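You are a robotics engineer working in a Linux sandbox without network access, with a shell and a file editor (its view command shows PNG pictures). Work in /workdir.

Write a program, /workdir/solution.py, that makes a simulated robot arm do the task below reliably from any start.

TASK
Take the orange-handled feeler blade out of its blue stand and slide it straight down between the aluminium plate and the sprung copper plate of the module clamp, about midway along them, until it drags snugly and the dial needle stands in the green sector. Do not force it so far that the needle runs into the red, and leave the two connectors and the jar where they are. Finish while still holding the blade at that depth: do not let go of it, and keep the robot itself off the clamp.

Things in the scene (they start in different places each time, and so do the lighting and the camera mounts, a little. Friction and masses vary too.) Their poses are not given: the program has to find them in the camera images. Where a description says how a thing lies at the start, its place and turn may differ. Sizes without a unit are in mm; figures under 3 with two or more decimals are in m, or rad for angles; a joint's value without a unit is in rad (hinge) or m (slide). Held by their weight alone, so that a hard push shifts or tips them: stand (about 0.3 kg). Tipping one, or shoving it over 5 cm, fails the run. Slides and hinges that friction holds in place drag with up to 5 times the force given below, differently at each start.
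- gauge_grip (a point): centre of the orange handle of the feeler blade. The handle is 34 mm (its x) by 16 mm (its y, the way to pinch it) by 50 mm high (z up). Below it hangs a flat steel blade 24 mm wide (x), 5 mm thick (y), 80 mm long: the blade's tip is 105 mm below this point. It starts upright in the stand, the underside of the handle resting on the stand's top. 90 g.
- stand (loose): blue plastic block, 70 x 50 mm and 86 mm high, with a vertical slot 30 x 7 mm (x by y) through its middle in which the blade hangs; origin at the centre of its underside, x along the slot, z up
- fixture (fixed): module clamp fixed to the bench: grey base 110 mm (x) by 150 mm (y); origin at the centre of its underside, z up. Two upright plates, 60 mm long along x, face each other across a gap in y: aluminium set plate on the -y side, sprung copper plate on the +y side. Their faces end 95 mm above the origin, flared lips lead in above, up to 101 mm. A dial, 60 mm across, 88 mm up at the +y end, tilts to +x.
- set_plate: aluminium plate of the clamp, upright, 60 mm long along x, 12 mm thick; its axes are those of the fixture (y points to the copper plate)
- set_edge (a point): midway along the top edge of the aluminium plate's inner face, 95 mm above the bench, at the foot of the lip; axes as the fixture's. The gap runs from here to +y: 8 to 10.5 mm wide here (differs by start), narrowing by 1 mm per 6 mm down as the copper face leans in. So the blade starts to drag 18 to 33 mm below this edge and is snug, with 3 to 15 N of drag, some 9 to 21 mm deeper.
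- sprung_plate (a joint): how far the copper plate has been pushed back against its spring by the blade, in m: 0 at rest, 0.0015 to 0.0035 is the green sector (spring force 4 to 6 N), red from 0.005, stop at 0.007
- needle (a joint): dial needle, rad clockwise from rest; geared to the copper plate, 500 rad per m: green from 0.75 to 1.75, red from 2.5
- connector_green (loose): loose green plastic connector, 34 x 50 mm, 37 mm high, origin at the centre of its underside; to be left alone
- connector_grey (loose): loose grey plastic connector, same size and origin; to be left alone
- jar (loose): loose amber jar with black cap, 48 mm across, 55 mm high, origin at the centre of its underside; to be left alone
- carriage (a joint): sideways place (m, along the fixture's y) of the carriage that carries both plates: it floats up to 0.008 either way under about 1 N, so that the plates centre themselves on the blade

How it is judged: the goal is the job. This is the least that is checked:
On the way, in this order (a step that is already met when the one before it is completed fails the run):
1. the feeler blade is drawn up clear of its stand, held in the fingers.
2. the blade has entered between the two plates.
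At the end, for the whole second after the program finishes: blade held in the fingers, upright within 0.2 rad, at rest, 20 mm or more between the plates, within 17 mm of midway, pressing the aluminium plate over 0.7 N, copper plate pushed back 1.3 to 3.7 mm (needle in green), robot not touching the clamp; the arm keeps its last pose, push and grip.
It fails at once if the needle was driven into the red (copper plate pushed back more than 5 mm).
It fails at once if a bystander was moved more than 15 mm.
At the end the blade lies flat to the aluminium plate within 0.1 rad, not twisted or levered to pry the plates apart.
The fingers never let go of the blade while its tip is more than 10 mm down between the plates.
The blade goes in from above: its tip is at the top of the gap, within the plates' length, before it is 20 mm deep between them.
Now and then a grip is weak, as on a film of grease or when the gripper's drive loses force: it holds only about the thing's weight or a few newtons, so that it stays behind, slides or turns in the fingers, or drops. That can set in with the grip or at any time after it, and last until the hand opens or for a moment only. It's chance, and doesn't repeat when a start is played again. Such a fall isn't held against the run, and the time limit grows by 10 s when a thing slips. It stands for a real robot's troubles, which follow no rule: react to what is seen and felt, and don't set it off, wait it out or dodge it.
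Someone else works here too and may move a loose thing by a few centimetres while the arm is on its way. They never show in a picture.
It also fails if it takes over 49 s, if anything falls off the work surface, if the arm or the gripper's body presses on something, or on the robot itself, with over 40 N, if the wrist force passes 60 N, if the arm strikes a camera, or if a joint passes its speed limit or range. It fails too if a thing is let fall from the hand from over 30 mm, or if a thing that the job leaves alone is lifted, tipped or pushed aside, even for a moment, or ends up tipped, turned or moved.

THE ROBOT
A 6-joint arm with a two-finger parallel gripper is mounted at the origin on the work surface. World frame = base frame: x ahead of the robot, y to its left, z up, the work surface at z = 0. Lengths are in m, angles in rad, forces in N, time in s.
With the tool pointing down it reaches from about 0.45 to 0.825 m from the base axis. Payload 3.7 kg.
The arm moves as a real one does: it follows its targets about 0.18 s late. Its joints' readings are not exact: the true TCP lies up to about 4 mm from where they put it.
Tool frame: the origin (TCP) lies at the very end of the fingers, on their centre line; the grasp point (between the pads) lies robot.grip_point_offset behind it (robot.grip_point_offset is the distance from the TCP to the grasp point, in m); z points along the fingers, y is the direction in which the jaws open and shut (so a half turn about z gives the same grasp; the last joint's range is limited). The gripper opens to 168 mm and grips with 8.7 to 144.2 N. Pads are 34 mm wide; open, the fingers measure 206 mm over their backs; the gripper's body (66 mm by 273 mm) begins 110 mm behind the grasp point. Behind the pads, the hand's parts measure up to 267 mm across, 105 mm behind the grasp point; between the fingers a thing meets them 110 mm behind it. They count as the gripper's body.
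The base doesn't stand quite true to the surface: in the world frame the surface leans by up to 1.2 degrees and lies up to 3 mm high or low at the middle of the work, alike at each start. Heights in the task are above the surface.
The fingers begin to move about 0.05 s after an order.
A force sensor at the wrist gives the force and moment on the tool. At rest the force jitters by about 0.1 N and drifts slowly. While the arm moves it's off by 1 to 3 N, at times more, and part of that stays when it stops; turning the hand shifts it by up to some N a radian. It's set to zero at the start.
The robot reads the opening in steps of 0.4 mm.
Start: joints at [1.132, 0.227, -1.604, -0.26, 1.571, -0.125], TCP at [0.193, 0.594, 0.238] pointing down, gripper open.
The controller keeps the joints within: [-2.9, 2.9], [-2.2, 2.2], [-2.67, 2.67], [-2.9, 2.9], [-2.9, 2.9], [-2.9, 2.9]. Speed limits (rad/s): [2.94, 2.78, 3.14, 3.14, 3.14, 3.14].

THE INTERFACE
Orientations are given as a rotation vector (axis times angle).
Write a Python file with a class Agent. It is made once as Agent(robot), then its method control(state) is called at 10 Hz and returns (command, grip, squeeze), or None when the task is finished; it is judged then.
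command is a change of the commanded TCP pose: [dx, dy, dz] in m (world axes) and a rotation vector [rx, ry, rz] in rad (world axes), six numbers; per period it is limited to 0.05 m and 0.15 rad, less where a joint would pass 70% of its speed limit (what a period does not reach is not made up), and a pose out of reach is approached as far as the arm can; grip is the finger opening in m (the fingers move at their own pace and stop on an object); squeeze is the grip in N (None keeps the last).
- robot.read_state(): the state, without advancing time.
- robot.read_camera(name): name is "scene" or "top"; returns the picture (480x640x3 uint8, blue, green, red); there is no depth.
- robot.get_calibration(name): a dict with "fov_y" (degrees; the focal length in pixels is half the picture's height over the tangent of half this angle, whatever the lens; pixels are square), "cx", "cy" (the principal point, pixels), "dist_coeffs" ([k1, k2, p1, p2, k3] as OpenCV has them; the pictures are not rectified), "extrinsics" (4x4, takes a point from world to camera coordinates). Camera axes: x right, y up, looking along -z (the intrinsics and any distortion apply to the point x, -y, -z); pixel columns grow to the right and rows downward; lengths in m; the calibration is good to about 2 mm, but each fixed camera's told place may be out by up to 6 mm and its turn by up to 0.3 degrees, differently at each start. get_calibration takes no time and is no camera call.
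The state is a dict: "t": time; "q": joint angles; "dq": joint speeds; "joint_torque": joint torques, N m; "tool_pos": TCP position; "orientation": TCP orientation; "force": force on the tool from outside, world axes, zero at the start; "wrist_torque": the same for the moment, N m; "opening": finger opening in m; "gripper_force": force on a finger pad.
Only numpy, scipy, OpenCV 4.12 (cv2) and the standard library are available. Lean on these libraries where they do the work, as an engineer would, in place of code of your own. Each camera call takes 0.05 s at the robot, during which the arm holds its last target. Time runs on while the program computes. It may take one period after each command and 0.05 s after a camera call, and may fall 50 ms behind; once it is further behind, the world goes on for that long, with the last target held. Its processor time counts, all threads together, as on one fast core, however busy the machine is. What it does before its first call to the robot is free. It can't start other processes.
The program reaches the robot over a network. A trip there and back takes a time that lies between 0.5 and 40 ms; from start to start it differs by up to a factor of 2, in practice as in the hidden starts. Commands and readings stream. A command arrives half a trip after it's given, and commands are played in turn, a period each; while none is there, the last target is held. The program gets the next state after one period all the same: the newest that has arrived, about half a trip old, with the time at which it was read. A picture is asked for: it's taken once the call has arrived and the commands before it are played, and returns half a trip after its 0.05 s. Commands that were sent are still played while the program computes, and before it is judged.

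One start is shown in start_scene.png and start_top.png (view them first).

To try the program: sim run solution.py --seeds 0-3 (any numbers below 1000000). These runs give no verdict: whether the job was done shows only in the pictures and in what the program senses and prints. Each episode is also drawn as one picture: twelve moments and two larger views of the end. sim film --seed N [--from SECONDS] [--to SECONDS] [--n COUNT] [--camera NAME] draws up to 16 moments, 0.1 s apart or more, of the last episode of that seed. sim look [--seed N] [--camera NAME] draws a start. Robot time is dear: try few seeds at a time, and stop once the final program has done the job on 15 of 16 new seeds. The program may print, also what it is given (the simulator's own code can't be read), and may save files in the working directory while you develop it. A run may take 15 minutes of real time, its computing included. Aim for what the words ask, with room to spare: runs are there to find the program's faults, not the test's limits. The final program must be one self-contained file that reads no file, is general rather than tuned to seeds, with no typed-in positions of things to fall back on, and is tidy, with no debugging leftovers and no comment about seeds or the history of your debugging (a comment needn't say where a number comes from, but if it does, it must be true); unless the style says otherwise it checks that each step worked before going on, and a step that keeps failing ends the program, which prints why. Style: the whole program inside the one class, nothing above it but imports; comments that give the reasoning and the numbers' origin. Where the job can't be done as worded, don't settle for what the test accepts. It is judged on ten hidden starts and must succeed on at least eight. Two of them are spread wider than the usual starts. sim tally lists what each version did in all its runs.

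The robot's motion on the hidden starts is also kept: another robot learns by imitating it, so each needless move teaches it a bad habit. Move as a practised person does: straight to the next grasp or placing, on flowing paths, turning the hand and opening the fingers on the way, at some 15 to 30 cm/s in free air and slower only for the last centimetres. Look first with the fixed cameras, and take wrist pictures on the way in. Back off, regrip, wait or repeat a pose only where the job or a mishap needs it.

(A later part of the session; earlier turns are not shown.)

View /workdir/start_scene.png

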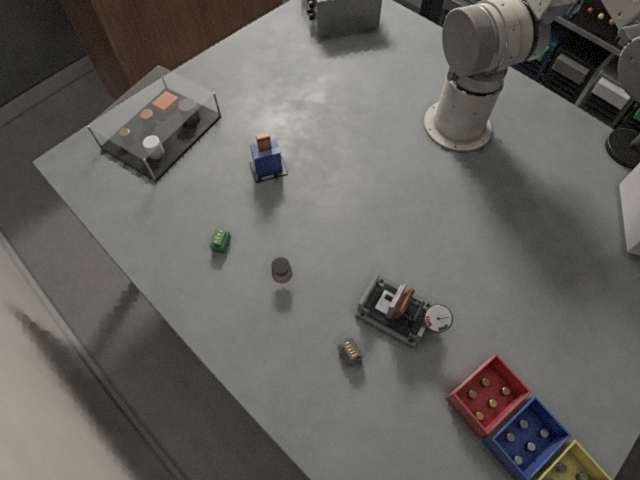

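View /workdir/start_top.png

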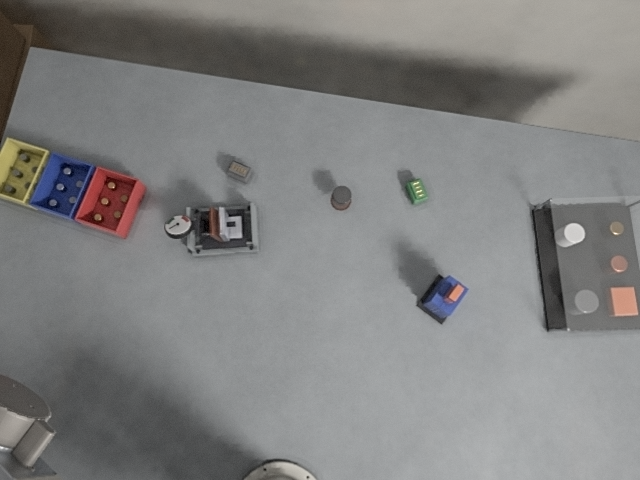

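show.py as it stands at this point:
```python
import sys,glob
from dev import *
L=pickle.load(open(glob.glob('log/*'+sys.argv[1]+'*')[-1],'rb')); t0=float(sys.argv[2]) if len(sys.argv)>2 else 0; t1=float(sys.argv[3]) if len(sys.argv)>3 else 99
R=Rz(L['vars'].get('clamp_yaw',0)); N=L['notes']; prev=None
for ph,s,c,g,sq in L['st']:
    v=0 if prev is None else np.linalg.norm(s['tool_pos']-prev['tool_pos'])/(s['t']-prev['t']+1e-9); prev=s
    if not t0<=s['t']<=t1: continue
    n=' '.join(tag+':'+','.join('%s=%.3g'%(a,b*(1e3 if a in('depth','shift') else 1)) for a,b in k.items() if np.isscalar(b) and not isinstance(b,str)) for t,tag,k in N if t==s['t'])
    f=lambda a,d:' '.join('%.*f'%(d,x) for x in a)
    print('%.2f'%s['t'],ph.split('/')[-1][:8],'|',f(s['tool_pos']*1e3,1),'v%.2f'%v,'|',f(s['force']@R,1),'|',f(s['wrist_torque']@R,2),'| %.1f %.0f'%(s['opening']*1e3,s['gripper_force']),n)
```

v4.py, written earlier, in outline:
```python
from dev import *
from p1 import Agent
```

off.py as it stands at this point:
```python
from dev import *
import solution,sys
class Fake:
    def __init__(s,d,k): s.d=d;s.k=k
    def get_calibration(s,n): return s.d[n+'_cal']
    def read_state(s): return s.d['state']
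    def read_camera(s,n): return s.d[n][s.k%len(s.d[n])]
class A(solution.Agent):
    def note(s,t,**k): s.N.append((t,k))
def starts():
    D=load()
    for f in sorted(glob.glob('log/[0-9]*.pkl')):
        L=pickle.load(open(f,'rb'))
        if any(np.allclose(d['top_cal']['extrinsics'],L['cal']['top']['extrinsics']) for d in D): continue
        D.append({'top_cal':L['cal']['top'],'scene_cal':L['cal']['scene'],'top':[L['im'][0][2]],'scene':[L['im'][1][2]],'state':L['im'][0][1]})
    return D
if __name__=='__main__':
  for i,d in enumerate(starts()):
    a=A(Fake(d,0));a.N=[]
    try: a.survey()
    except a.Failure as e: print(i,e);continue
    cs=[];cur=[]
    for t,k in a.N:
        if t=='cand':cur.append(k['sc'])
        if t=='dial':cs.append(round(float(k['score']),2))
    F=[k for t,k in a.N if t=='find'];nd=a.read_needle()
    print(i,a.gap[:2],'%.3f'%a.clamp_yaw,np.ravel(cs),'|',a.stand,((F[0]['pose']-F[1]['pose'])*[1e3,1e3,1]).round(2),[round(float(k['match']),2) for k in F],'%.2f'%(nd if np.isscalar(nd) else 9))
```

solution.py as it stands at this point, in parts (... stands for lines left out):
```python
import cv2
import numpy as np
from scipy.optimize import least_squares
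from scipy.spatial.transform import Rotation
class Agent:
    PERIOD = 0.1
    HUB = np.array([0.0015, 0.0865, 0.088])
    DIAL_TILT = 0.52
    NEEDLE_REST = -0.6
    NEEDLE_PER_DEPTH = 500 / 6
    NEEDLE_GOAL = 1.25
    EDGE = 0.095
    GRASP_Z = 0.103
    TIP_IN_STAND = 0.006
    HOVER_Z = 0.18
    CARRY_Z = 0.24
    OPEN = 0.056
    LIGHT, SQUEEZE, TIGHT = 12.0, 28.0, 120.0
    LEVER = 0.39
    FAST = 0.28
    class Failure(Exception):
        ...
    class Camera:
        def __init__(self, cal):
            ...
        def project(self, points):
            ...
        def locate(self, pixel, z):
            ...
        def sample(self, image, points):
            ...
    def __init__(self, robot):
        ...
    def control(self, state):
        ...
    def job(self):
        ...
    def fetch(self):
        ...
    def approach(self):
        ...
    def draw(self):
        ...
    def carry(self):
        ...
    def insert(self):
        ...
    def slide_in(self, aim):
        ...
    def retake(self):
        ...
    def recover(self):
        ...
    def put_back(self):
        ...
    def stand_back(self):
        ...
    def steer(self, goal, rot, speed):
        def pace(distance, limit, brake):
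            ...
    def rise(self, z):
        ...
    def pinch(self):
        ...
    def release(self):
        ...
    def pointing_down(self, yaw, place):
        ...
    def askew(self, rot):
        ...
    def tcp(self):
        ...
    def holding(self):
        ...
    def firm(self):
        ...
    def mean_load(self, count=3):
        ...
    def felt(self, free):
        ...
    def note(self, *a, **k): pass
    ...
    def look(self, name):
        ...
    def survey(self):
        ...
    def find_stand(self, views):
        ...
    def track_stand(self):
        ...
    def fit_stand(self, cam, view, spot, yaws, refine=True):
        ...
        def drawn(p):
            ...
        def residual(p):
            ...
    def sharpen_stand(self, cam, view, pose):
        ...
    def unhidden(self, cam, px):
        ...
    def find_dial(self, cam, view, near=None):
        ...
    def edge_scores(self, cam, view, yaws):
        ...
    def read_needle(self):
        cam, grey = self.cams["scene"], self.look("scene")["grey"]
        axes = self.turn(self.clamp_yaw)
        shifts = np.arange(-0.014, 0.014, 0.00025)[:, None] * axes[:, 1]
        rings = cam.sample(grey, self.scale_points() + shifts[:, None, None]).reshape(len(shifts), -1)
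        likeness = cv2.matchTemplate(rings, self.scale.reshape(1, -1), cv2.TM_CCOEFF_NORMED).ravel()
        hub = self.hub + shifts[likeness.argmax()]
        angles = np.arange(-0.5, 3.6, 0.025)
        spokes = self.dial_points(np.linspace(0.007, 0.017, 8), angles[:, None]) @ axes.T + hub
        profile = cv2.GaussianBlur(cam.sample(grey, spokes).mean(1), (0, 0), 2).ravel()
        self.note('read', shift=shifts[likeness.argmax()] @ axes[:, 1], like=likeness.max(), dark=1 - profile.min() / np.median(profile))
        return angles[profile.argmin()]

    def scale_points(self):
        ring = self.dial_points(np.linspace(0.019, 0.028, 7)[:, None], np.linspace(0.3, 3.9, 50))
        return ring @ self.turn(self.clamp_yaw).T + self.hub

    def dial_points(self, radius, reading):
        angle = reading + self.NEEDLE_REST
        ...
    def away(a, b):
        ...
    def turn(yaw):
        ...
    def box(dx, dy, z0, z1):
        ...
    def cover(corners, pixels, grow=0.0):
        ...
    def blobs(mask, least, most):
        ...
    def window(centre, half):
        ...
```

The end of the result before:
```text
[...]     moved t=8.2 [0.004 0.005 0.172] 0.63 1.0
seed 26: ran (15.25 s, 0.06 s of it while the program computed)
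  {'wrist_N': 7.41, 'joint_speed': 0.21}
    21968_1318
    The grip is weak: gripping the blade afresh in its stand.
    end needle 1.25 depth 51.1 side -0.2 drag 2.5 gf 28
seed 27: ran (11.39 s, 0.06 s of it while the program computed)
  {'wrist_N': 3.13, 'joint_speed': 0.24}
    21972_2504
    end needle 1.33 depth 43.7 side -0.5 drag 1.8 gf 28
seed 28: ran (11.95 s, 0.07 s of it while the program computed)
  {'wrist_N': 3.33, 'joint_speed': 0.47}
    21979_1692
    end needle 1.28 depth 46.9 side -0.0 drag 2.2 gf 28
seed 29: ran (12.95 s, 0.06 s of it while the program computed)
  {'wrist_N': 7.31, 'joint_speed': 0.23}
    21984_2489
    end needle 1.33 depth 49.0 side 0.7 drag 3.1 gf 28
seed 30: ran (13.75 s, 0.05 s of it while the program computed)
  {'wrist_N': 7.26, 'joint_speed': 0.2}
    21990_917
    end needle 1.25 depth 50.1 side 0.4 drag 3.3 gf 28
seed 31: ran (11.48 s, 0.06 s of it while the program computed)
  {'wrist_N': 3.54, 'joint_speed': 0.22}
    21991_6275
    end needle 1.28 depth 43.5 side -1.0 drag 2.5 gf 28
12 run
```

```bash
cd /workdir; for i in 21957_10420 21968_1318; do python3 show.py $i | grep -E "pinch|draw|put_b|relea" | head -24| cut -c1-130; echo; done; python3 show.py 21968_3073 | grep -E "needle|rise|pinch|relea"| cut -c1-200; echo; python3 show.py 21957_8374 6| cut -c1-150 | head -42
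```

```bash
cd /workdir; cat > v7.py <<'E'
from off import *
L=pickle.load(open('log/21968_851.pkl','rb'));d={'top_cal':L['cal']['top'],'scene_cal':L['cal']['scene'],'top':[L['im'][0][2]],'scene':[L['im'][1][2]],'state':L['im'][0][1]}
a=A(Fake(d,0));a.N=[];a.survey();print(a.N)
o=[]
for n in('top','scene'):
    c=a.cams[n];v=a.look(n);u=np.round(c.project(np.r_[a.stand[:2],.06])).astype(int);sl=np.s_[u[1]-45:u[1]+45,u[0]-45:u[0]+45]
    for im in (d[n][0][sl]*1.2,np.dstack([v['blue'][sl],0*v['blue'][sl],v['orange'][sl]])*255): o.append(cv2.resize(np.clip(im,0,255).astype(np.uint8),None,fx=4,fy=4,interpolation=cv2.INTER_CUBIC))
cv2.imwrite('pics/v.png',np.hstack(o))
E
python3 v7.py
```

View /workdir/pics/v.png

```text
4.83 pinch | 612.7 -138.6 104.6 v0.01 | 0.9 -0.5 -0.3 | 0.01 0.02 -0.00 | 52.7 0 
5.03 pinch | 613.2 -139.0 104.9 v0.00 | 0.3 -0.0 0.4 | -0.21 0.08 0.00 | 23.6 1 
5.13 pinch | 613.1 -139.1 104.8 v0.00 | 0.7 0.1 -0.6 | 0.00 -0.00 -0.02 | 16.1 27 
5.23 draw | 612.9 -139.0 104.5 v0.00 | 1.4 -0.6 1.5 | 0.02 -0.26 -0.00 | 16.1 27 
5.33 draw | 611.3 -138.4 105.2 v0.02 | 0.0 -0.8 -3.0 | 0.04 0.05 0.01 | 16.1 5 
5.43 put_back | 611.3 -138.4 112.8 v0.08 | -0.4 0.8 -0.1 | 0.05 0.04 0.00 | 16.1 12 
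5.53 put_back | 613.3 -139.1 123.5 v0.11 | -0.6 1.3 1.2 | 0.15 -0.01 0.01 | 16.1 12 
5.63 put_back | 614.0 -139.3 128.6 v0.05 | 0.4 0.4 0.2 | 0.20 -0.04 0.01 | 16.1 12 pb:fz=0,shift=0
5.73 put_back | 613.3 -139.0 128.3 v0.01 | 0.1 0.3 -0.5 | 0.14 0.02 0.01 | 16.1 12 pb:fz=-0.864,shift=0
5.83 put_back | 613.4 -139.1 126.7 v0.02 | 1.1 -0.3 -0.1 | 0.13 0.01 0.01 | 16.1 12 pb:fz=-1.01,shift=0
5.93 put_back | 613.3 -139.0 122.9 v0.04 | -0.1 -0.6 -0.9 | 0.09 0.01 0.01 | 16.1 12 pb:fz=-1.2,shift=0
6.03 put_back | 612.7 -138.9 118.2 v0.05 | -0.2 -0.7 -1.0 | 0.04 0.03 0.01 | 16.1 12 pb:fz=-1.64,shift=0
6.13 put_back | 612.7 -138.8 114.1 v0.04 | -0.5 -0.3 -0.1 | 0.04 0.01 0.02 | 16.1 12 pb:fz=-1.23,shift=0
6.23 put_back | 612.7 -138.9 110.3 v0.04 | -0.2 -0.6 -0.8 | 0.02 0.01 0.01 | 16.1 12 pb:fz=-1.15,shift=0
6.33 put_back | 612.7 -138.8 106.5 v0.04 | 0.0 -0.6 -1.2 | 0.03 0.00 0.02 | 16.1 12 pb:fz=-1.69,shift=0
6.43 put_back | 613.4 -139.1 105.3 v0.01 | -2.4 0.3 8.8 | 0.02 0.81 0.01 | 16.1 12 
6.53 release | 613.4 -139.1 105.0 v0.00 | 0.8 -0.5 0.5 | 0.06 0.00 0.00 | 19.4 0 
6.63 release | 613.1 -139.0 104.6 v0.01 | 0.3 -0.3 -0.2 | 0.02 -0.01 -0.01 | 32.9 0 
6.73 release | 612.6 -138.8 104.3 v0.01 | -0.2 -0.6 0.1 | 0.03 0.02 0.02 | 48.2 0 
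6.83 pinch | 612.5 -138.8 104.3 v0.00 | -0.0 -0.4 -0.1 | 0.02 0.01 0.01 | 51.6 0 
6.93 pinch | 612.5 -138.8 104.6 v0.00 | 0.4 -0.3 0.0 | 0.02 0.02 0.01 | 38.9 0 
7.03 pinch | 612.5 -138.8 104.8 v0.00 | 0.2 -0.5 -0.0 | 0.03 0.00 0.02 | 23.6 0 
7.13 pinch | 612.5 -138.8 104.9 v0.00 | 0.6 -0.2 -0.4 | 0.15 -0.00 0.02 | 16.1 28 
7.23 draw | 612.2 -138.7 104.9 v0.00 | 0.7 0.1 -1.3 | 0.11 -0.02 0.01 | 16.1 28 

5.03 pinch | 503.6 -208.5 104.6 v0.01 | 0.2 -0.2 -0.7 | 0.01 -0.02 0.00 | 52.7 0 
5.22 pinch | 504.2 -209.1 105.0 v0.00 | 0.3 -0.1 -0.2 | 0.02 -0.01 -0.02 | 23.6 0 
5.33 pinch | 504.1 -209.1 104.8 v0.00 | 0.1 -0.1 -0.9 | 0.03 -0.05 -0.01 | 16.1 28 
5.42 draw | 503.9 -209.0 104.5 v0.00 | 1.0 -0.8 2.8 | -0.25 -0.33 -0.01 | 16.1 27 
5.53 draw | 502.2 -208.0 105.3 v0.02 | -0.7 0.7 -2.4 | 0.04 0.04 -0.01 | 16.1 14 
5.62 put_back | 502.4 -208.1 113.0 v0.08 | 0.1 0.3 -2.1 | 0.04 -0.01 0.00 | 16.1 12 
5.72 put_back | 504.4 -209.3 123.7 v0.11 | -1.2 -0.3 0.3 | 0.00 -0.03 -0.01 | 16.1 12 
5.83 put_back | 504.9 -209.6 128.6 v0.05 | 0.3 -0.6 0.1 | 0.00 -0.05 0.00 | 16.1 12 pb:fz=0,shift=0
5.92 put_back | 504.2 -209.2 128.2 v0.01 | -0.3 0.4 -1.1 | 0.03 0.00 -0.01 | 16.1 12 pb:fz=-0.701,shift=0
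6.03 put_back | 504.4 -209.3 126.6 v0.02 | 0.4 0.2 -0.1 | -0.00 -0.03 0.01 | 16.1 12 pb:fz=-0.786,shift=0
6.12 put_back | 504.1 -209.1 122.7 v0.04 | -0.0 0.2 -1.6 | 0.00 -0.00 -0.01 | 16.1 12 pb:fz=-1.06,shift=0
6.22 put_back | 503.7 -208.9 118.1 v0.05 | -0.1 0.5 -1.3 | 0.04 0.01 -0.01 | 16.1 12 pb:fz=-1.67,shift=0
6.33 put_back | 503.6 -208.8 114.1 v0.04 | 0.1 -0.0 -0.7 | 0.03 -0.02 -0.01 | 16.1 12 pb:fz=-1.21,shift=0
6.42 put_back | 503.7 -208.9 110.3 v0.04 | 0.5 -0.0 -1.3 | 0.02 -0.02 -0.00 | 16.1 12 pb:fz=-1.22,shift=0
6.53 put_back | 503.6 -208.8 106.5 v0.04 | 0.4 0.2 -0.7 | 0.01 -0.01 -0.00 | 16.1 12 pb:fz=-1.22,shift=0
6.62 put_back | 503.6 -208.8 104.4 v0.02 | -3.0 2.4 10.6 | 0.62 0.83 -0.01 | 16.1 12 
6.72 release | 503.9 -209.0 104.3 v0.00 | -0.1 0.3 -0.0 | 0.02 -0.01 -0.01 | 19.4 0 
6.83 release | 503.7 -208.9 104.2 v0.00 | 0.1 0.2 -0.2 | 0.03 -0.00 -0.01 | 32.9 0 
6.92 release | 503.7 -208.9 104.2 v0.00 | 0.2 0.1 -0.1 | 0.02 -0.00 -0.00 | 48.2 0 
7.03 pinch | 503.7 -208.9 104.2 v0.00 | 0.2 0.2 -0.2 | 0.01 -0.02 -0.01 | 51.6 0 
7.12 pinch | 503.7 -208.9 104.2 v0.00 | 0.1 0.2 -0.1 | 0.01 -0.02 -0.01 | 38.9 0 
7.22 pinch | 503.7 -208.9 104.2 v0.00 | 0.4 0.2 -0.3 | 0.03 -0.02 -0.02 | 23.6 0 
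7.33 pinch | 503.7 -208.9 104.2 v0.00 | 0.4 -0.1 0.4 | -0.04 -0.05 -0.01 | 16.1 28 
7.42 draw | 503.6 -208.8 104.2 v0.00 | 0.5 -0.1 -0.5 | -0.04 -0.08 -0.00 | 16.1 28 

3.83 pinch | 547.4 95.4 104.6 v0.01 | 0.6 0.9 -0.3 | 0.00 -0.00 -0.02 | 52.7 0 
4.03 pinch | 548.2 95.1 105.0 v0.00 | 0.2 -1.7 1.4 | -0.57 0.10 -0.02 | 23.9 1 
4.12 pinch | 548.0 95.0 104.7 v0.00 | 0.4 0.4 -0.8 | 0.06 -0.02 -0.01 | 16.1 27 
8.22 slide_in | 502.7 -113.2 174.9 v0.02 | 0.2 -1.4 -0.7 | -0.62 0.01 -0.01 | 16.1 28 read:shift=0.25,like=0.886,dark=0.461 needle:depth=20.1,needle=-0.075 in:depth=20.1,drag=0.8,side=-1.65
8.58 slide_in | 502.9 -114.0 168.4 v0.02 | 0.4 -1.7 -0.0 | -0.84 0.00 -0.03 | 16.1 28 read:shift=0.25,like=0.878,dark=0.477 needle:depth=26.4,needle=-0.05 in:depth=26.4,drag=1.47,side=-2.21
8.93 slide_in | 502.9 -115.0 161.8 v0.02 | 0.2 -2.0 -0.0 | -0.89 0.02 -0.01 | 16.1 28 read:shift=0.25,like=0.864,dark=0.417 needle:depth=33.1,needle=4.44e-16 in:depth=33.1,drag=1.45,side=-2.35
9.28 slide_in | 503.0 -115.7 155.2 v0.02 | 0.4 -0.4 0.9 | -0.48 0.01 -0.05 | 16.1 28 read:shift=0.25,like=0.839,dark=0.326 needle:depth=39.8,needle=0.45 in:depth=39.8,drag=2.4,side=-1.28
9.64 slide_in | 503.1 -116.2 148.6 v0.02 | 0.9 0.3 2.5 | 0.03 -0.01 -0.04 | 16.1 27 read:shift=0.25,like=0.87,dark=0.189 needle:depth=46.2,needle=1.1 in:depth=46.2,drag=3.99,side=0.0272
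9.99 slide_in | 502.6 -116.2 145.7 v0.00 | 1.1 0.9 -1.4 | -0.13 -0.35 -0.03 | 16.1 27 read:shift=0.25,like=0.875,dark=0.17 needle:depth=48,needle=-0.375
10.14 rise | 502.2 -116.1 145.9 v0.00 | 1.7 0.1 -2.1 | -0.33 -0.57 -0.02 | 16.1 28 
10.24 rise | 501.4 -116.1 148.5 v0.03 | -0.6 0.1 -2.7 | -0.30 -0.03 -0.03 | 16.1 28 
10.34 rise | 501.7 -116.2 157.0 v0.09 | -0.2 0.8 -2.3 | 0.04 -0.03 -0.03 | 16.1 27 
10.44 rise | 502.4 -116.5 170.1 v0.13 | -0.1 0.9 -2.6 | 0.17 -0.01 -0.01 | 16.1 28 
10.54 rise | 502.9 -116.7 184.9 v0.15 | 0.2 0.0 -1.7 | 0.29 -0.01 -0.02 | 16.1 28 
10.64 rise | 503.3 -116.8 199.2 v0.14 | 0.5 1.3 0.1 | 0.01 0.00 -0.03 | 16.1 28 
10.74 rise | 503.6 -116.9 210.9 v0.12 | 0.7 1.4 0.3 | 0.02 0.01 -0.01 | 16.1 28 
10.84 rise | 503.5 -116.9 217.7 v0.07 | 0.8 0.8 0.0 | 0.04 0.02 -0.03 | 16.1 28 
11.05 rise | 502.4 -116.5 219.7 v0.01 | 0.1 1.2 -1.6 | 0.02 -0.00 -0.03 | 16.1 28 
11.15 rise | 502.3 -116.4 221.4 v0.02 | 0.5 1.0 -0.8 | 0.03 0.02 -0.03 | 16.1 28 
17.65 release | 547.6 95.2 96.1 v0.00 | 0.1 1.2 -0.3 | 0.02 -0.00 -0.04 | 19.4 0 
17.75 release | 547.7 95.3 96.1 v0.00 | 0.3 1.0 -0.2 | 0.01 -0.00 -0.03 | 32.9 0 
17.85 release | 547.7 95.3 96.1 v0.00 | 0.4 1.1 -0.2 | 0.01 -0.00 -0.03 | 48.2 0 
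17.95 pinch | 547.7 95.3 96.1 v0.00 | 0.6 1.1 -0.3 | 0.02 -0.01 -0.03 | 51.6 0 
18.05 pinch | 547.7 95.3 96.1 v0.00 | 0.3 1.1 -0.3 | 0.02 -0.00 -0.03 | 38.9 0 
18.15 pinch | 547.7 95.3 96.1 v0.00 | 0.5 1.1 -0.4 | 0.02 -0.01 -0.02 | 23.6 0 
18.25 pinch | 547.7 95.2 96.1 v0.00 | 0.3 0.8 0.5 | -0.09 -0.02 -0.03 | 16.1 28 
22.45 slide_in | 503.0 -115.1 166.5 v0.02 | 0.2 -1.3 -0.4 | -0.84 0.01 -0.05 | 16.1 28 read:shift=0.5,like=0.886,dark=0.484 needle:depth=19.8,needle=-0.075 in:depth=19.8,drag=0.684,side=-2.18
22.80 slide_in | 502.9 -116.0 159.8 v0.02 | 0.2 -1.6 -0.2 | -0.90 -0.00 -0.04 | 16.1 28 read:shift=0.5,like=0.858,dark=0.413 needle:depth=26.5,needle=0.05 in:depth=26.5,drag=0.84,side=-2.34
23.15 slide_in | 502.9 -117.1 153.2 v0.02 | 0.9 -1.3 0.1 | -0.90 -0.00 -0.04 | 16.1 28 read:shift=0.5,like=0.866,dark=0.43 needle:depth=33.3,needle=0.1 in:depth=33.3,drag=1.17,side=-2.34
23.51 slide_in | 503.1 -117.7 146.6 v0.02 | -0.1 0.9 1.6 | -0.06 0.01 -0.06 | 16.1 28 read:shift=0.5,like=0.859,dark=0.273 needle:depth=39.6,needle=0.525 in:depth=39.6,drag=2.69,side=-0.201
23.86 slide_in | 503.0 -117.8 140.0 v0.02 | 0.7 1.6 2.4 | 0.28 -0.06 -0.07 | 16.1 28 read:shift=0.5,like=0.872,dark=0.171 needle:depth=46,needle=-0.35 in:depth=46,drag=3.49,side=0.678
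24.21 slide_in | 502.9 -117.8 137.8 v0.00 | -0.1 2.3 1.9 | 0.36 0.18 -0.09 | 16.1 28 read:shift=0.5,like=0.875,dark=0.18 needle:depth=47.4,needle=-0.5
24.37 rise | 502.8 -117.8 137.7 v0.00 | 1.8 1.8 1.8 | 0.27 -0.36 -0.07 | 16.1 28 
24.47 rise | 501.2 -117.7 138.9 v0.02 | 1.0 -0.2 -3.4 | -0.31 -0.14 -0.06 | 16.1 28 
24.57 rise | 501.1 -117.8 147.0 v0.08 | 0.4 1.8 -3.0 | 0.45 -0.01 -0.04 | 16.1 28 
24.67 rise | 501.9 -117.8 160.1 v0.13 | 0.7 2.8 -1.8 | 0.83 -0.02 -0.04 | 16.1 28 
24.77 rise | 502.5 -117.9 175.0 v0.15 | -0.1 3.0 -0.5 | 1.01 -0.02 -0.03 | 16.1 28 
24.87 rise | 502.9 -118.1 189.4 v0.14 | -0.1 0.5 -0.1 | 0.07 -0.04 -0.04 | 16.1 28 
24.97 rise | 503.3 -118.5 201.3 v0.12 | -0.6 0.9 -0.0 | 0.01 -0.01 -0.01 | 16.1 28 
25.07 rise | 503.3 -118.5 208.4 v0.07 | 0.9 0.3 0.2 | 0.01 0.00 -0.03 | 16.1 28 
25.27 rise | 502.3 -118.1 210.8 v0.01 | 0.2 0.8 -1.9 | 0.03 -0.01 -0.02 | 16.1 28 
25.37 rise | 502.0 -117.9 213.5 v0.03 | 0.6 0.6 -3.4 | 0.02 0.01 -0.00 | 16.1 28 
25.47 rise | 502.7 -118.2 219.6 v0.06 | -0.2 0.2 -0.9 | 0.03 -0.00 -0.03 | 16.1 28 
25.57 rise | 503.3 -118.5 224.0 v0.04 | 0.3 0.3 0.1 | 0.02 -0.02 -0.03 | 16.1 28 
32.17 release | 549.6 95.1 93.4 v0.02 | 1.0 0.9 1.2 | 0.04 -0.03 -0.02 | 19.4 0 
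32.27 release | 546.9 95.1 91.3 v0.03 | 0.2 0.7 -1.6 | 0.01 0.02 -0.02 | 32.9 0 
32.37 release | 546.8 95.1 93.2 v0.02 | 0.1 0.5 -0.1 | 0.01 0.01 -0.03 | 48.2 0 
32.47 pinch | 547.6 95.1 95.1 v0.02 | 0.3 0.5 0.0 | 0.02 -0.02 -0.01 | 51.6 0 
32.57 pinch | 547.6 95.1 95.3 v0.00 | 0.3 0.6 -0.1 | 0.01 0.01 -0.01 | 38.9 0 
32.67 pinch | 547.6 95.1 95.3 v0.00 | 0.2 0.3 -0.3 | 0.02 0.00 -0.03 | 23.6 0 
32.77 pinch | 547.6 95.1 95.3 v0.00 | 0.5 0.5 -0.5 | 0.01 -0.04 0.00 | 16.1 28 
36.97 slide_in | 502.9 -115.4 165.7 v0.02 | 0.5 -2.0 0.2 | -0.88 0.01 -0.03 | 16.1 28 read:shift=0.75,like=0.843,dark=0.431 needle:depth=20,needle=-0.075 in:depth=20,drag=1.37,side=-2.3
37.33 slide_in | 502.9 -116.4 159.0 v0.02 | 0.3 -1.6 0.6 | -0.89 0.01 -0.05 | 16.1 28 read:shift=0.75,like=0.849,dark=0.418 needle:depth=26.5,needle=0.075 in:depth=26.5,drag=1.7,side=-2.31
37.67 slide_in | 502.9 -117.4 152.4 v0.02 | 0.0 -1.2 0.1 | -0.90 0.01 -0.05 | 16.1 28 read:shift=1,like=0.844,dark=0.403 needle:depth=33.1,needle=0.075 in:depth=33.1,drag=1.23,side=-2.33
38.02 slide_in | 503.1 -117.8 145.8 v0.02 | 0.3 1.9 1.9 | 0.19 0.01 -0.06 | 16.1 28 read:shift=1,like=0.839,dark=0.229 needle:depth=39.8,needle=0.625 in:depth=39.8,drag=3.03,side=0.446
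38.38 slide_in | 503.1 -117.9 139.4 v0.02 | 0.9 3.1 2.4 | 0.57 -0.10 -0.04 | 16.1 28 read:shift=1,like=0.849,dark=0.201 needle:depth=45.7,needle=1.23 in:depth=45.7,drag=3.55,side=1.42
38.73 slide_in | 502.5 -117.9 138.1 v0.00 | 2.5 2.5 -1.1 | 0.33 -0.76 -0.06 | 16.1 28 read:shift=1,like=0.85,dark=0.168 needle:depth=46.1,needle=1.35

6.03 carry | 476.9 -143.8 239.4 v0.28 | 1.0 -1.6 -1.5 | -0.01 -0.09 0.04 | 16.1 28 
6.12 carry | 473.4 -171.5 239.5 v0.28 | 2.4 0.2 -1.0 | -0.03 -0.08 0.05 | 16.1 28 
6.22 carry | 468.3 -198.1 239.4 v0.27 | 2.3 -0.6 0.5 | -0.10 -0.06 0.05 | 16.1 28 
6.33 carry | 462.2 -221.9 239.3 v0.25 | 1.5 -1.3 -0.2 | -0.13 -0.04 0.04 | 16.1 28 
6.42 carry | 456.0 -241.4 239.2 v0.20 | 1.7 -1.6 -0.5 | -0.14 -0.01 0.04 | 16.1 28 
6.53 slide_in | 450.6 -256.5 239.1 v0.16 | 2.1 -1.7 -0.6 | -0.15 0.02 0.04 | 16.1 28 
6.62 slide_in | 447.4 -267.6 237.6 v0.12 | 1.9 -1.1 1.2 | -0.16 0.01 0.05 | 16.1 28 
6.72 slide_in | 445.2 -273.4 230.2 v0.10 | 0.9 -1.1 0.2 | -0.12 0.02 0.05 | 16.1 28 
6.83 slide_in | 443.4 -274.6 219.5 v0.11 | 1.4 -0.4 -1.9 | -0.04 0.00 0.03 | 16.1 28 
6.92 slide_in | 442.9 -274.6 211.7 v0.08 | 1.2 -1.0 -1.8 | -0.01 -0.02 0.05 | 16.1 28 in:depth=-18.1,drag=-0.609,side=0.116
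7.03 slide_in | 443.1 -274.9 209.0 v0.03 | 1.6 -0.7 -0.5 | 0.01 -0.02 0.04 | 16.1 28 in:depth=-15.3,drag=0.633,side=0.175
7.12 slide_in | 443.5 -275.7 208.2 v0.01 | 1.9 -0.9 -0.4 | -0.00 -0.04 0.05 | 16.1 28 in:depth=-14.6,drag=0.953,side=0.0267
7.22 slide_in | 443.5 -275.9 206.3 v0.02 | 2.3 -0.5 -0.5 | -0.00 -0.02 0.03 | 16.1 28 in:depth=-12.7,drag=0.398,side=-0.00571
7.33 slide_in | 443.2 -276.0 203.8 v0.03 | 1.7 -0.8 -1.5 | 0.03 -0.03 0.05 | 16.1 28 in:depth=-10.2,drag=-1,side=0.0691
7.42 slide_in | 443.2 -276.1 201.5 v0.02 | 1.4 0.3 10.0 | 0.24 0.24 0.05 | 16.1 28 read:shift=1.21e-14,like=0.904,dark=0.448 needle:depth=-7.73,needle
7.58 rise | 444.4 -277.2 201.2 v0.01 | -1.2 0.1 17.9 | 0.18 1.16 0.02 | 16.1 28 
7.67 rise | 443.5 -276.4 201.6 v0.01 | 3.0 -0.9 0.4 | -0.10 -0.17 0.04 | 16.1 28 
7.78 rise | 442.0 -275.2 205.7 v0.05 | 1.5 0.2 -1.9 | 0.05 0.02 0.04 | 16.1 28 
7.88 rise | 443.1 -276.1 214.6 v0.09 | 2.0 0.1 0.3 | -0.01 -0.04 0.05 | 16.1 28 
7.97 rise | 443.6 -276.5 219.7 v0.05 | 2.0 -0.5 0.4 | 0.01 -0.03 0.03 | 16.1 28 
8.07 slide_in | 443.2 -276.2 220.1 v0.01 | 2.1 -1.3 0.6 | -0.13 -0.06 0.05 | 16.1 28 
8.18 slide_in | 442.9 -273.9 217.3 v0.04 | 2.4 -0.6 -0.0 | -0.03 -0.03 0.05 | 16.1 28 
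8.28 slide_in | 442.6 -270.2 212.4 v0.06 | 1.4 -0.2 -1.1 | 0.08 -0.01 0.04 | 16.1 28 in:depth=-18.7,drag=-0.9,side=0.264
8.38 slide_in | 442.7 -268.4 209.8 v0.03 | 1.9 -0.3 -0.7 | 0.05 -0.02 0.05 | 16.1 28 in:depth=-16.2,drag=-0.532,side=0.201
8.47 slide_in | 443.0 -268.3 208.4 v0.01 | 1.9 -0.6 -0.3 | 0.01 -0.03 0.03 | 16.1 28 in:depth=-14.7,drag=0.306,side=-0.0582
8.57 slide_in | 443.0 -268.2 206.0 v0.02 | 1.7 -0.9 -1.1 | 0.01 -0.03 0.04 | 16.1 28 in:depth=-12.4,drag=-0.413,side=-0.0806
8.68 slide_in | 442.8 -268.1 203.5 v0.03 | 1.7 -0.9 -1.0 | 0.01 -0.03 0.04 | 16.1 28 in:depth=-9.83,drag=-0.325,side=-0.0334
8.78 slide_in | 442.8 -268.1 201.2 v0.02 | 1.7 -0.8 -1.1 | -0.00 -0.03 0.04 | 16.1 28 in:depth=-7.53,drag=-0.36,side=-0.0618
8.88 slide_in | 442.8 -268.1 199.0 v0.02 | 1.3 -0.9 -0.4 | -0.01 -0.03 0.05 | 16.1 28 in:depth=-5.35,drag=0.265,side=-0.088
8.97 slide_in | 442.8 -268.1 196.8 v0.02 | 1.8 -1.0 -0.8 | 0.00 -0.03 0.06 | 16.1 28 in:depth=-3.17,drag=-0.056,side=-0.057
9.07 slide_in | 442.9 -268.1 194.6 v0.02 | 1.9 -0.8 -0.7 | -0.16 -0.02 0.05 | 16.1 28 in:depth=-0.977,drag=-0.0259,side=-0.474
9.18 slide_in | 443.0 -268.2 192.6 v0.02 | 1.3 -1.9 -0.5 | -0.55 -0.02 0.03 | 16.1 28 in:depth=1.05,drag=0.206,side=-1.46
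9.28 slide_in | 443.0 -268.2 190.4 v0.02 | 2.1 -1.4 -0.0 | -0.52 -0.02 0.04 | 16.1 28 in:depth=3.23,drag=0.682,side=-1.38
9.38 slide_in | 443.0 -268.2 188.1 v0.02 | 2.1 -2.2 0.7 | -0.54 -0.02 0.04 | 16.1 28 in:depth=5.5,drag=1.44,side=-1.43
9.47 slide_in | 443.2 -268.4 185.9 v0.02 | 2.2 -1.8 0.1 | -0.50 -0.03 0.04 | 16.1 28 in:depth=7.77,drag=0.859,side=-1.36
9.57 slide_in | 443.2 -268.7 183.6 v0.02 | 2.1 -1.8 0.1 | -0.45 -0.03 0.04 | 16.1 28 in:depth=10,drag=0.768,side=-1.22
9.68 slide_in | 443.0 -269.2 181.3 v0.02 | 2.1 -1.5 -0.4 | -0.23 -0.03 0.05 | 16.1 28 in:depth=12.3,drag=0.304,side=-0.65
9.78 slide_in | 442.9 -269.7 179.0 v0.02 | 1.7 -1.0 -0.2 | -0.11 -0.02 0.05 | 16.1 28 in:depth=14.6,drag=0.553,side=-0.333
9.88 slide_in | 442.9 -270.0 176.9 v0.02 | 1.7 -1.5 -0.6 | -0.19 -0.02 0.03 | 16.1 28 in:depth=16.8,drag=0.0776,side=-0.559
9.97 slide_in | 442.9 -270.2 174.8 v0.02 | 1.5 -1.7 -0.2 | -0.45 -0.01 0.04 | 16.1 28 read:shift=-0.5,like=0.907,dark=0.395 needle:depth=19.8,needle=0
10.12 slide_in | 442.9 -270.3 172.0 v0.02 | 2.0 -2.0 0.1 | -0.44 0.01 0.04 | 16.1 28 in:depth=21.7,drag=0.841,side=-1.2
10.22 slide_in | 443.0 -270.4 170.4 v0.02 | 2.3 -0.5 1.2 | 0.01 -0.01 0.03 | 16.1 28 in:depth=23.2,drag=1.9,side=-0.0414
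```

```text
[('dial', {'score': np.float32(0.5269808)}), ('dial', {'score': np.float32(0.5076276)}), ('hubs', {'hubs': {'top': array([0.4667, 0.0977, 0.088 ]), 'scene': array([0.4687, 0.0961, 0.088 ])}}), ('find', {'name': 'top', 'pose': array([ 0.4217, -0.2453,  0.4093]), 'match': np.float64(0.7747401619685967), 'seen': np.float64(0.9999999990237523)}), ('find', {'name': 'scene', 'pose': array([ 0.4226, -0.2403,  0.5568]), 'match': np.float64(0.6448711543437374), 'seen': np.float64(0.999999998948491)})]
```

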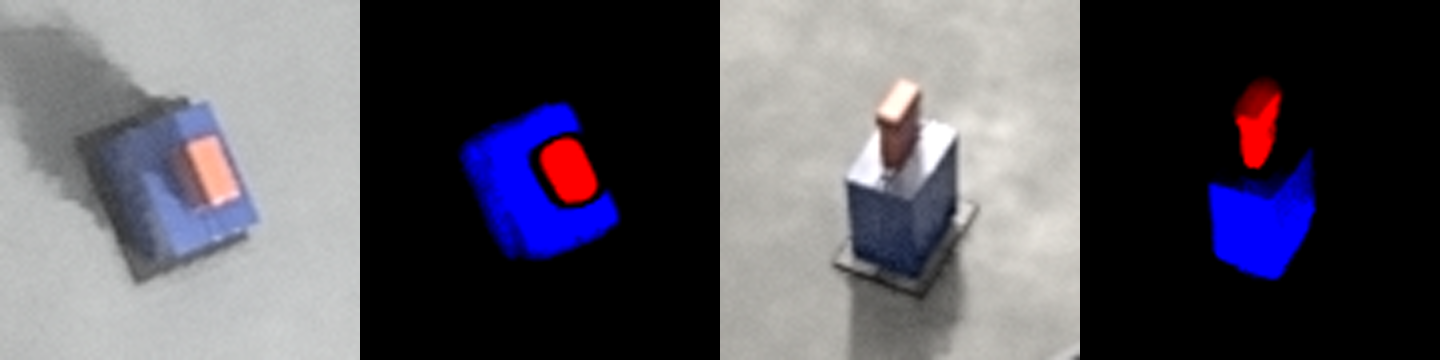

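```bash
cd /workdir; cat > reg.py <<'E'
from off import *
import v4
rows=[];seen=set()
for f in sorted(glob.glob('log/[0-9]*.pkl')):
    L=pickle.load(open(f,'rb'));N=L['notes'];V=L['vars']
    nd=[k for t,g,k in N if g=='needle']
    if not nd or abs(nd[-1]['needle']-1.25)>.2 or len(L['im'])<6 or L['im'][-2][0]!='top': continue
    hubs=[k for t,g,k in N if g=='hubs'][0]['hubs'];R=Rz(V['clamp_yaw']);ax=R[:,1]
    sh=[k for t,g,k in N if g=='read'][-1]['shift'];fin=L['st'][-1][1]['tool_pos']
    e=(fin-V['gap'])@ax-sh
    o=[]
    tops=[i for i,x in enumerate(L['im']) if x[0]=='top']
    for i in (tops[1],tops[-1],tops[1]+1,tops[-1]+1):
        m,st,im=L['im'][i];c=solution.Agent.Camera(L['cal'][m]);c.origin=c.origin+V['hub']-hubs[m]
        o.append(-v4.fit(c,v4.A.colours(im),st,.263,.0317,.133)[0]@ax)
    rows.append(np.r_[e,(hubs['top']-hubs['scene'])@ax,o,V['gap'][:2],nd[-1]['depth']]*1e3);print(f,rows[-1].round(1))
X=np.array(rows);e=X[:,0];print(e.mean(),e.std())
for cols in ([1],[2],[3],[4],[5],[1,2],[2,4],[3,5],[6,7],[1,6,7],[2,6,7],[2,4,7]):
    M=np.c_[X[:,cols]-[0 if c!=6 else 520 for c in cols],np.ones(len(X))];s=np.linalg.lstsq(M,e,rcond=None)[0];print(cols,s,np.sqrt(((M@s-e)**2).sum()/(len(X)-len(s))))
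E
python3 reg.py
```

```bash
cd /workdir; cat > nd.py <<'E'
from off import *
o=[]
for f in sorted(glob.glob('log/[0-9]*.pkl'))[3:]:
    L=pickle.load(open(f,'rb'));d={'top_cal':L['cal']['top'],'scene_cal':L['cal']['scene'],'top':[L['im'][0][2]],'scene':[L['im'][1][2]],'state':L['im'][0][1]}
    a=A(Fake(d,0));a.N=[];a.survey();r=[]
    ts=[t for t,g,k in L['notes'] if g=='needle']
    for t in ts:
        m,st,im=[x for x in L['im'] if x[1]['t']>t][0];d['scene']=[im];n=a.read_needle();r.append('%s(%.2f)'%('--' if n is None else '%.2f'%n,a.N[-1][1]['dark']))
    if ts:
        u=np.round(a.cams['scene'].project(a.hub)).astype(int);o.append(cv2.resize(im[u[1]-22:u[1]+22,u[0]-22:u[0]+22],None,fx=5,fy=5,interpolation=cv2.INTER_CUBIC))
        print(f[4:-4],*r[-9:])
o+=[o[0]*0]*(-len(o)%8);cv2.imwrite('pics/v.png',np.vstack([np.hstack(o[i:i+8]) for i in range(0,len(o),8)]))
E
python3 - <<'E'
s=open('solution.py').read()
a=s.index("        angles = np.arange(-0.5, 3.6");b=s.index("    def scale_points")
s=s[:a]+'''        angles = np.arange(-0.8, 3.4, 0.025)
        spokes = self.dial_points(np.linspace(0.007, 0.018, 8), angles[:, None]) @ axes.T + hub
        shade = cv2.GaussianBlur(np.log(cam.sample(grey, spokes) + 0.05), (1, 9), 2)
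        line = (np.minimum(shade[:-28], shade[28:]) - shade[14:-14]).mean(1)
        self.note('read', shift=shifts[likeness.argmax()] @ axes[:, 1], like=likeness.max(), dark=line.max(), second=line[np.abs(np.arange(len(line))-line.argmax())>14].max())
        return angles[14 + line.argmax()]

'''+s[b:]
open('solution.py','w').write(s)
E
sed -i "s/'%s(%.2f)'/'%s(%.2f,%.2f)'/; s/a.N\[-1\]\[1\]\['dark'\]/a.N[-1][1]['dark'],a.N[-1][1]['second']/" nd.py; python3 nd.py
```

View /workdir/pics/v.png

```text
log/21674_6540.pkl [ -5.2  -1.7  -4.5  -8.5  -9.3  -6.  609.9 169.8  41.6]
log/21790_2294.pkl [ -1.1  -2.6  -1.    2.5   2.1   1.5 582.1 221.6  40.4]
log/21790_2939.pkl [   2.8   -1.2    0.1    1.5   -1.6   -2.5  395.8 -221.3   30.3]
log/21790_949.pkl [ -0.3  -1.6  -1.    0.   -1.5  -1.  533.1 145.6  33.1]
log/21798_5532.pkl [  1.5   0.    2.5   2.   -0.3   0.5 476.1 155.6  36.1]
log/21800_4102.pkl [ -1.5  -4.1  -3.2  -3.5  -2.3  -3.5 562.3 -66.7  32.3]
log/21801_1126.pkl [ -4.6  -6.1  -2.5  -2.5  -3.1  -2.5 486.4  65.1  40.5]
log/21957_10420.pkl [ -7.    9.6  -2.5  -3.   -4.5  -4.  537.3  78.5  49.1]
log/21957_164.pkl [ -0.3  -5.5   0.5   0.5  -1.    0.  587.5 235.3  35.4]
log/21957_459.pkl [  0.3  -7.   -2.5  -1.   -1.6  -2.5 437.1 -89.9  39.1]
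log/21957_8374.pkl [   6.2   -1.2    1.4    1.     2.2    2.5  442.8 -276.5   35.2]
log/21968_1318.pkl [ -5.8  -3.5  -4.1  -3.5  -9.6  -4.5 424.6 163.6  51.1]
log/21968_3073.pkl [  -7.4    5.2   -7.2   -6.5   -8.2   -8.   502.6 -111.5   46.1]
log/21972_2504.pkl [  -1.6   -9.    -3.8   -3.5   -1.6   -5.   531.7 -247.    43.7]
log/21979_1692.pkl [ -6.8  -0.7  -6.9  -6.  -10.1  -8.5 527.7  83.4  46.9]
log/21984_2489.pkl [ -4.5   0.9  -1.2  -2.5  -3.1  -1.5 563.3  37.4  49. ]
log/21990_917.pkl [ -2.6  -4.4  -3.6   0.5   0.7  -1.  459.7 242.8  50.1]
log/21991_6275.pkl [   1.4    5.2    0.7    1.    -2.    -0.5  564.9 -208.6   43.5]
-2.019257052060926 3.646526840299269
[1] [-0.1969 -2.3226] 3.7516674321031127
[2] [1.1184 0.3833] 2.3232235880273584
[3] [ 0.9049 -0.4357] 2.5059219108617348
[4] [0.7588 0.2863] 2.442420468161889
[5] [0.9381 0.4042] 2.5080319071030375
[1, 2] [-0.2112  1.1264  0.0751] 2.1615950932759387
[2, 4] [0.6983 0.3988 0.6924] 2.13237382157407
[3, 5] [0.4817 0.4946 0.1015] 2.4804381530076482
[6, 7] [-0.0105 -0.0078 -1.9346] 3.5628707963262536
[1, 6, 7] [-0.2056 -0.0075 -0.0085 -2.2131] 3.5418682011523943
[2, 6, 7] [ 1.0642 -0.0077 -0.0067  0.3485] 1.9541970615135953
[2, 4, 7] [ 0.7123  0.3467 -0.0069  0.709 ] 1.7620057744487545
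```

```text
21790_2294 0.03(0.38,-0.00) 0.10(0.40,0.01) 0.73(0.35,0.01) 1.23(0.33,0.00)
21790_2939 0.48(0.16,-0.00) 1.05(0.16,-0.00) 1.25(0.12,-0.00)
21790_949 0.23(0.24,0.01) 0.78(0.22,-0.00) 1.25(0.24,-0.00) 1.25(0.26,0.00)
21798_5532 -0.02(0.19,0.00) 0.55(0.15,-0.02) 1.10(0.16,-0.01) 1.28(0.22,0.00)
21800_4102 0.28(0.22,0.04) 0.88(0.17,0.02) 1.30(0.24,0.01)
21801_1126 -0.10(0.25,0.01) 0.03(0.20,0.01) 0.73(0.16,-0.00) 1.23(0.21,-0.00)
21909_1920 0.00(0.28,0.01) 0.35(0.21,-0.01) 0.68(0.17,0.00) 1.20(0.25,-0.00) 1.30(0.22,-0.01)
21909_2102 0.03(0.25,0.00) 0.03(0.24,0.00) 0.03(0.24,-0.00) 0.03(0.26,0.00) 0.15(0.22,-0.00) 0.18(0.20,0.00) 0.35(0.19,0.00) 0.95(0.22,-0.00) 1.28(0.20,0.00)
21909_4508 -0.07(0.23,-0.00) 0.03(0.23,0.01) 0.33(0.17,-0.00) 0.90(0.13,-0.00) 1.25(0.18,-0.00)
21909_6540 -0.02(0.35,0.03) 0.25(0.31,0.02) 0.88(0.38,0.01) 1.33(0.25,0.00) -0.02(0.32,0.01) -0.02(0.32,0.02) 0.35(0.29,0.02) 0.95(0.41,-0.00) 1.28(0.33,-0.00)
21919_6866 0.03(0.19,-0.01) 0.35(0.14,-0.00) 0.93(0.21,-0.00) 1.30(0.15,-0.00)
21922_949 0.05(0.19,0.01) 0.43(0.20,0.00) 0.98(0.26,0.00) 1.30(0.24,-0.00) 0.03(0.21,0.01) 0.35(0.23,0.01) 0.88(0.23,-0.00) 1.28(0.26,0.00)
21957_10420 0.03(0.21,-0.00) 0.03(0.23,0.00) 0.18(0.22,-0.00) 0.35(0.21,-0.00) 0.93(0.25,-0.00) 1.28(0.21,-0.01)
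21957_164 -0.02(0.27,0.01) 0.35(0.24,0.01) 0.93(0.29,0.01) 1.28(0.30,0.00)
21957_459 -0.07(0.19,0.01) 0.08(0.29,0.01) 0.65(0.13,-0.00) 1.18(0.18,-0.00) 1.28(0.13,0.00)
21957_8374 0.00(0.22,-0.01) 0.00(0.19,-0.03) 0.40(0.21,-0.02) 1.03(0.20,0.00) 1.33(0.09,0.01)
21968_1318 -0.02(0.22,0.02) -0.05(0.21,0.03) -0.02(0.19,0.01) 0.25(0.19,0.02) 0.78(0.20,0.01) 1.28(0.30,0.03)
21968_3073 0.53(0.04,-0.00) 1.13(0.19,0.00) 1.38(0.16,-0.00) -0.07(0.23,-0.03) 0.05(0.21,-0.02) 0.08(0.20,-0.02) 0.65(0.05,0.00) 1.20(0.21,0.00) 1.38(0.16,0.00)
21972_2504 -0.10(0.22,0.00) -0.10(0.22,-0.00) 0.15(0.19,0.01) 0.83(0.09,0.01) 1.28(0.16,0.00)
21979_1692 0.05(0.22,0.00) 0.08(0.24,0.00) 0.05(0.23,0.00) 0.58(0.18,0.01) 1.10(0.22,-0.00) 1.28(0.18,-0.00)
21984_2489 -0.10(0.21,0.00) -0.12(0.20,0.02) -0.17(0.24,-0.01) 0.23(0.15,-0.00) 0.98(0.32,-0.00) 1.33(0.17,-0.01)
21990_917 -0.07(0.27,0.03) -0.10(0.12,0.01) 0.00(0.35,0.01) 0.25(0.33,0.02) 0.85(0.37,0.02) 1.28(0.34,0.01)
21991_6275 -0.07(0.19,-0.01) -0.07(0.19,-0.01) 0.25(0.21,-0.02) 0.83(0.19,-0.02) 1.28(0.20,0.00)
```

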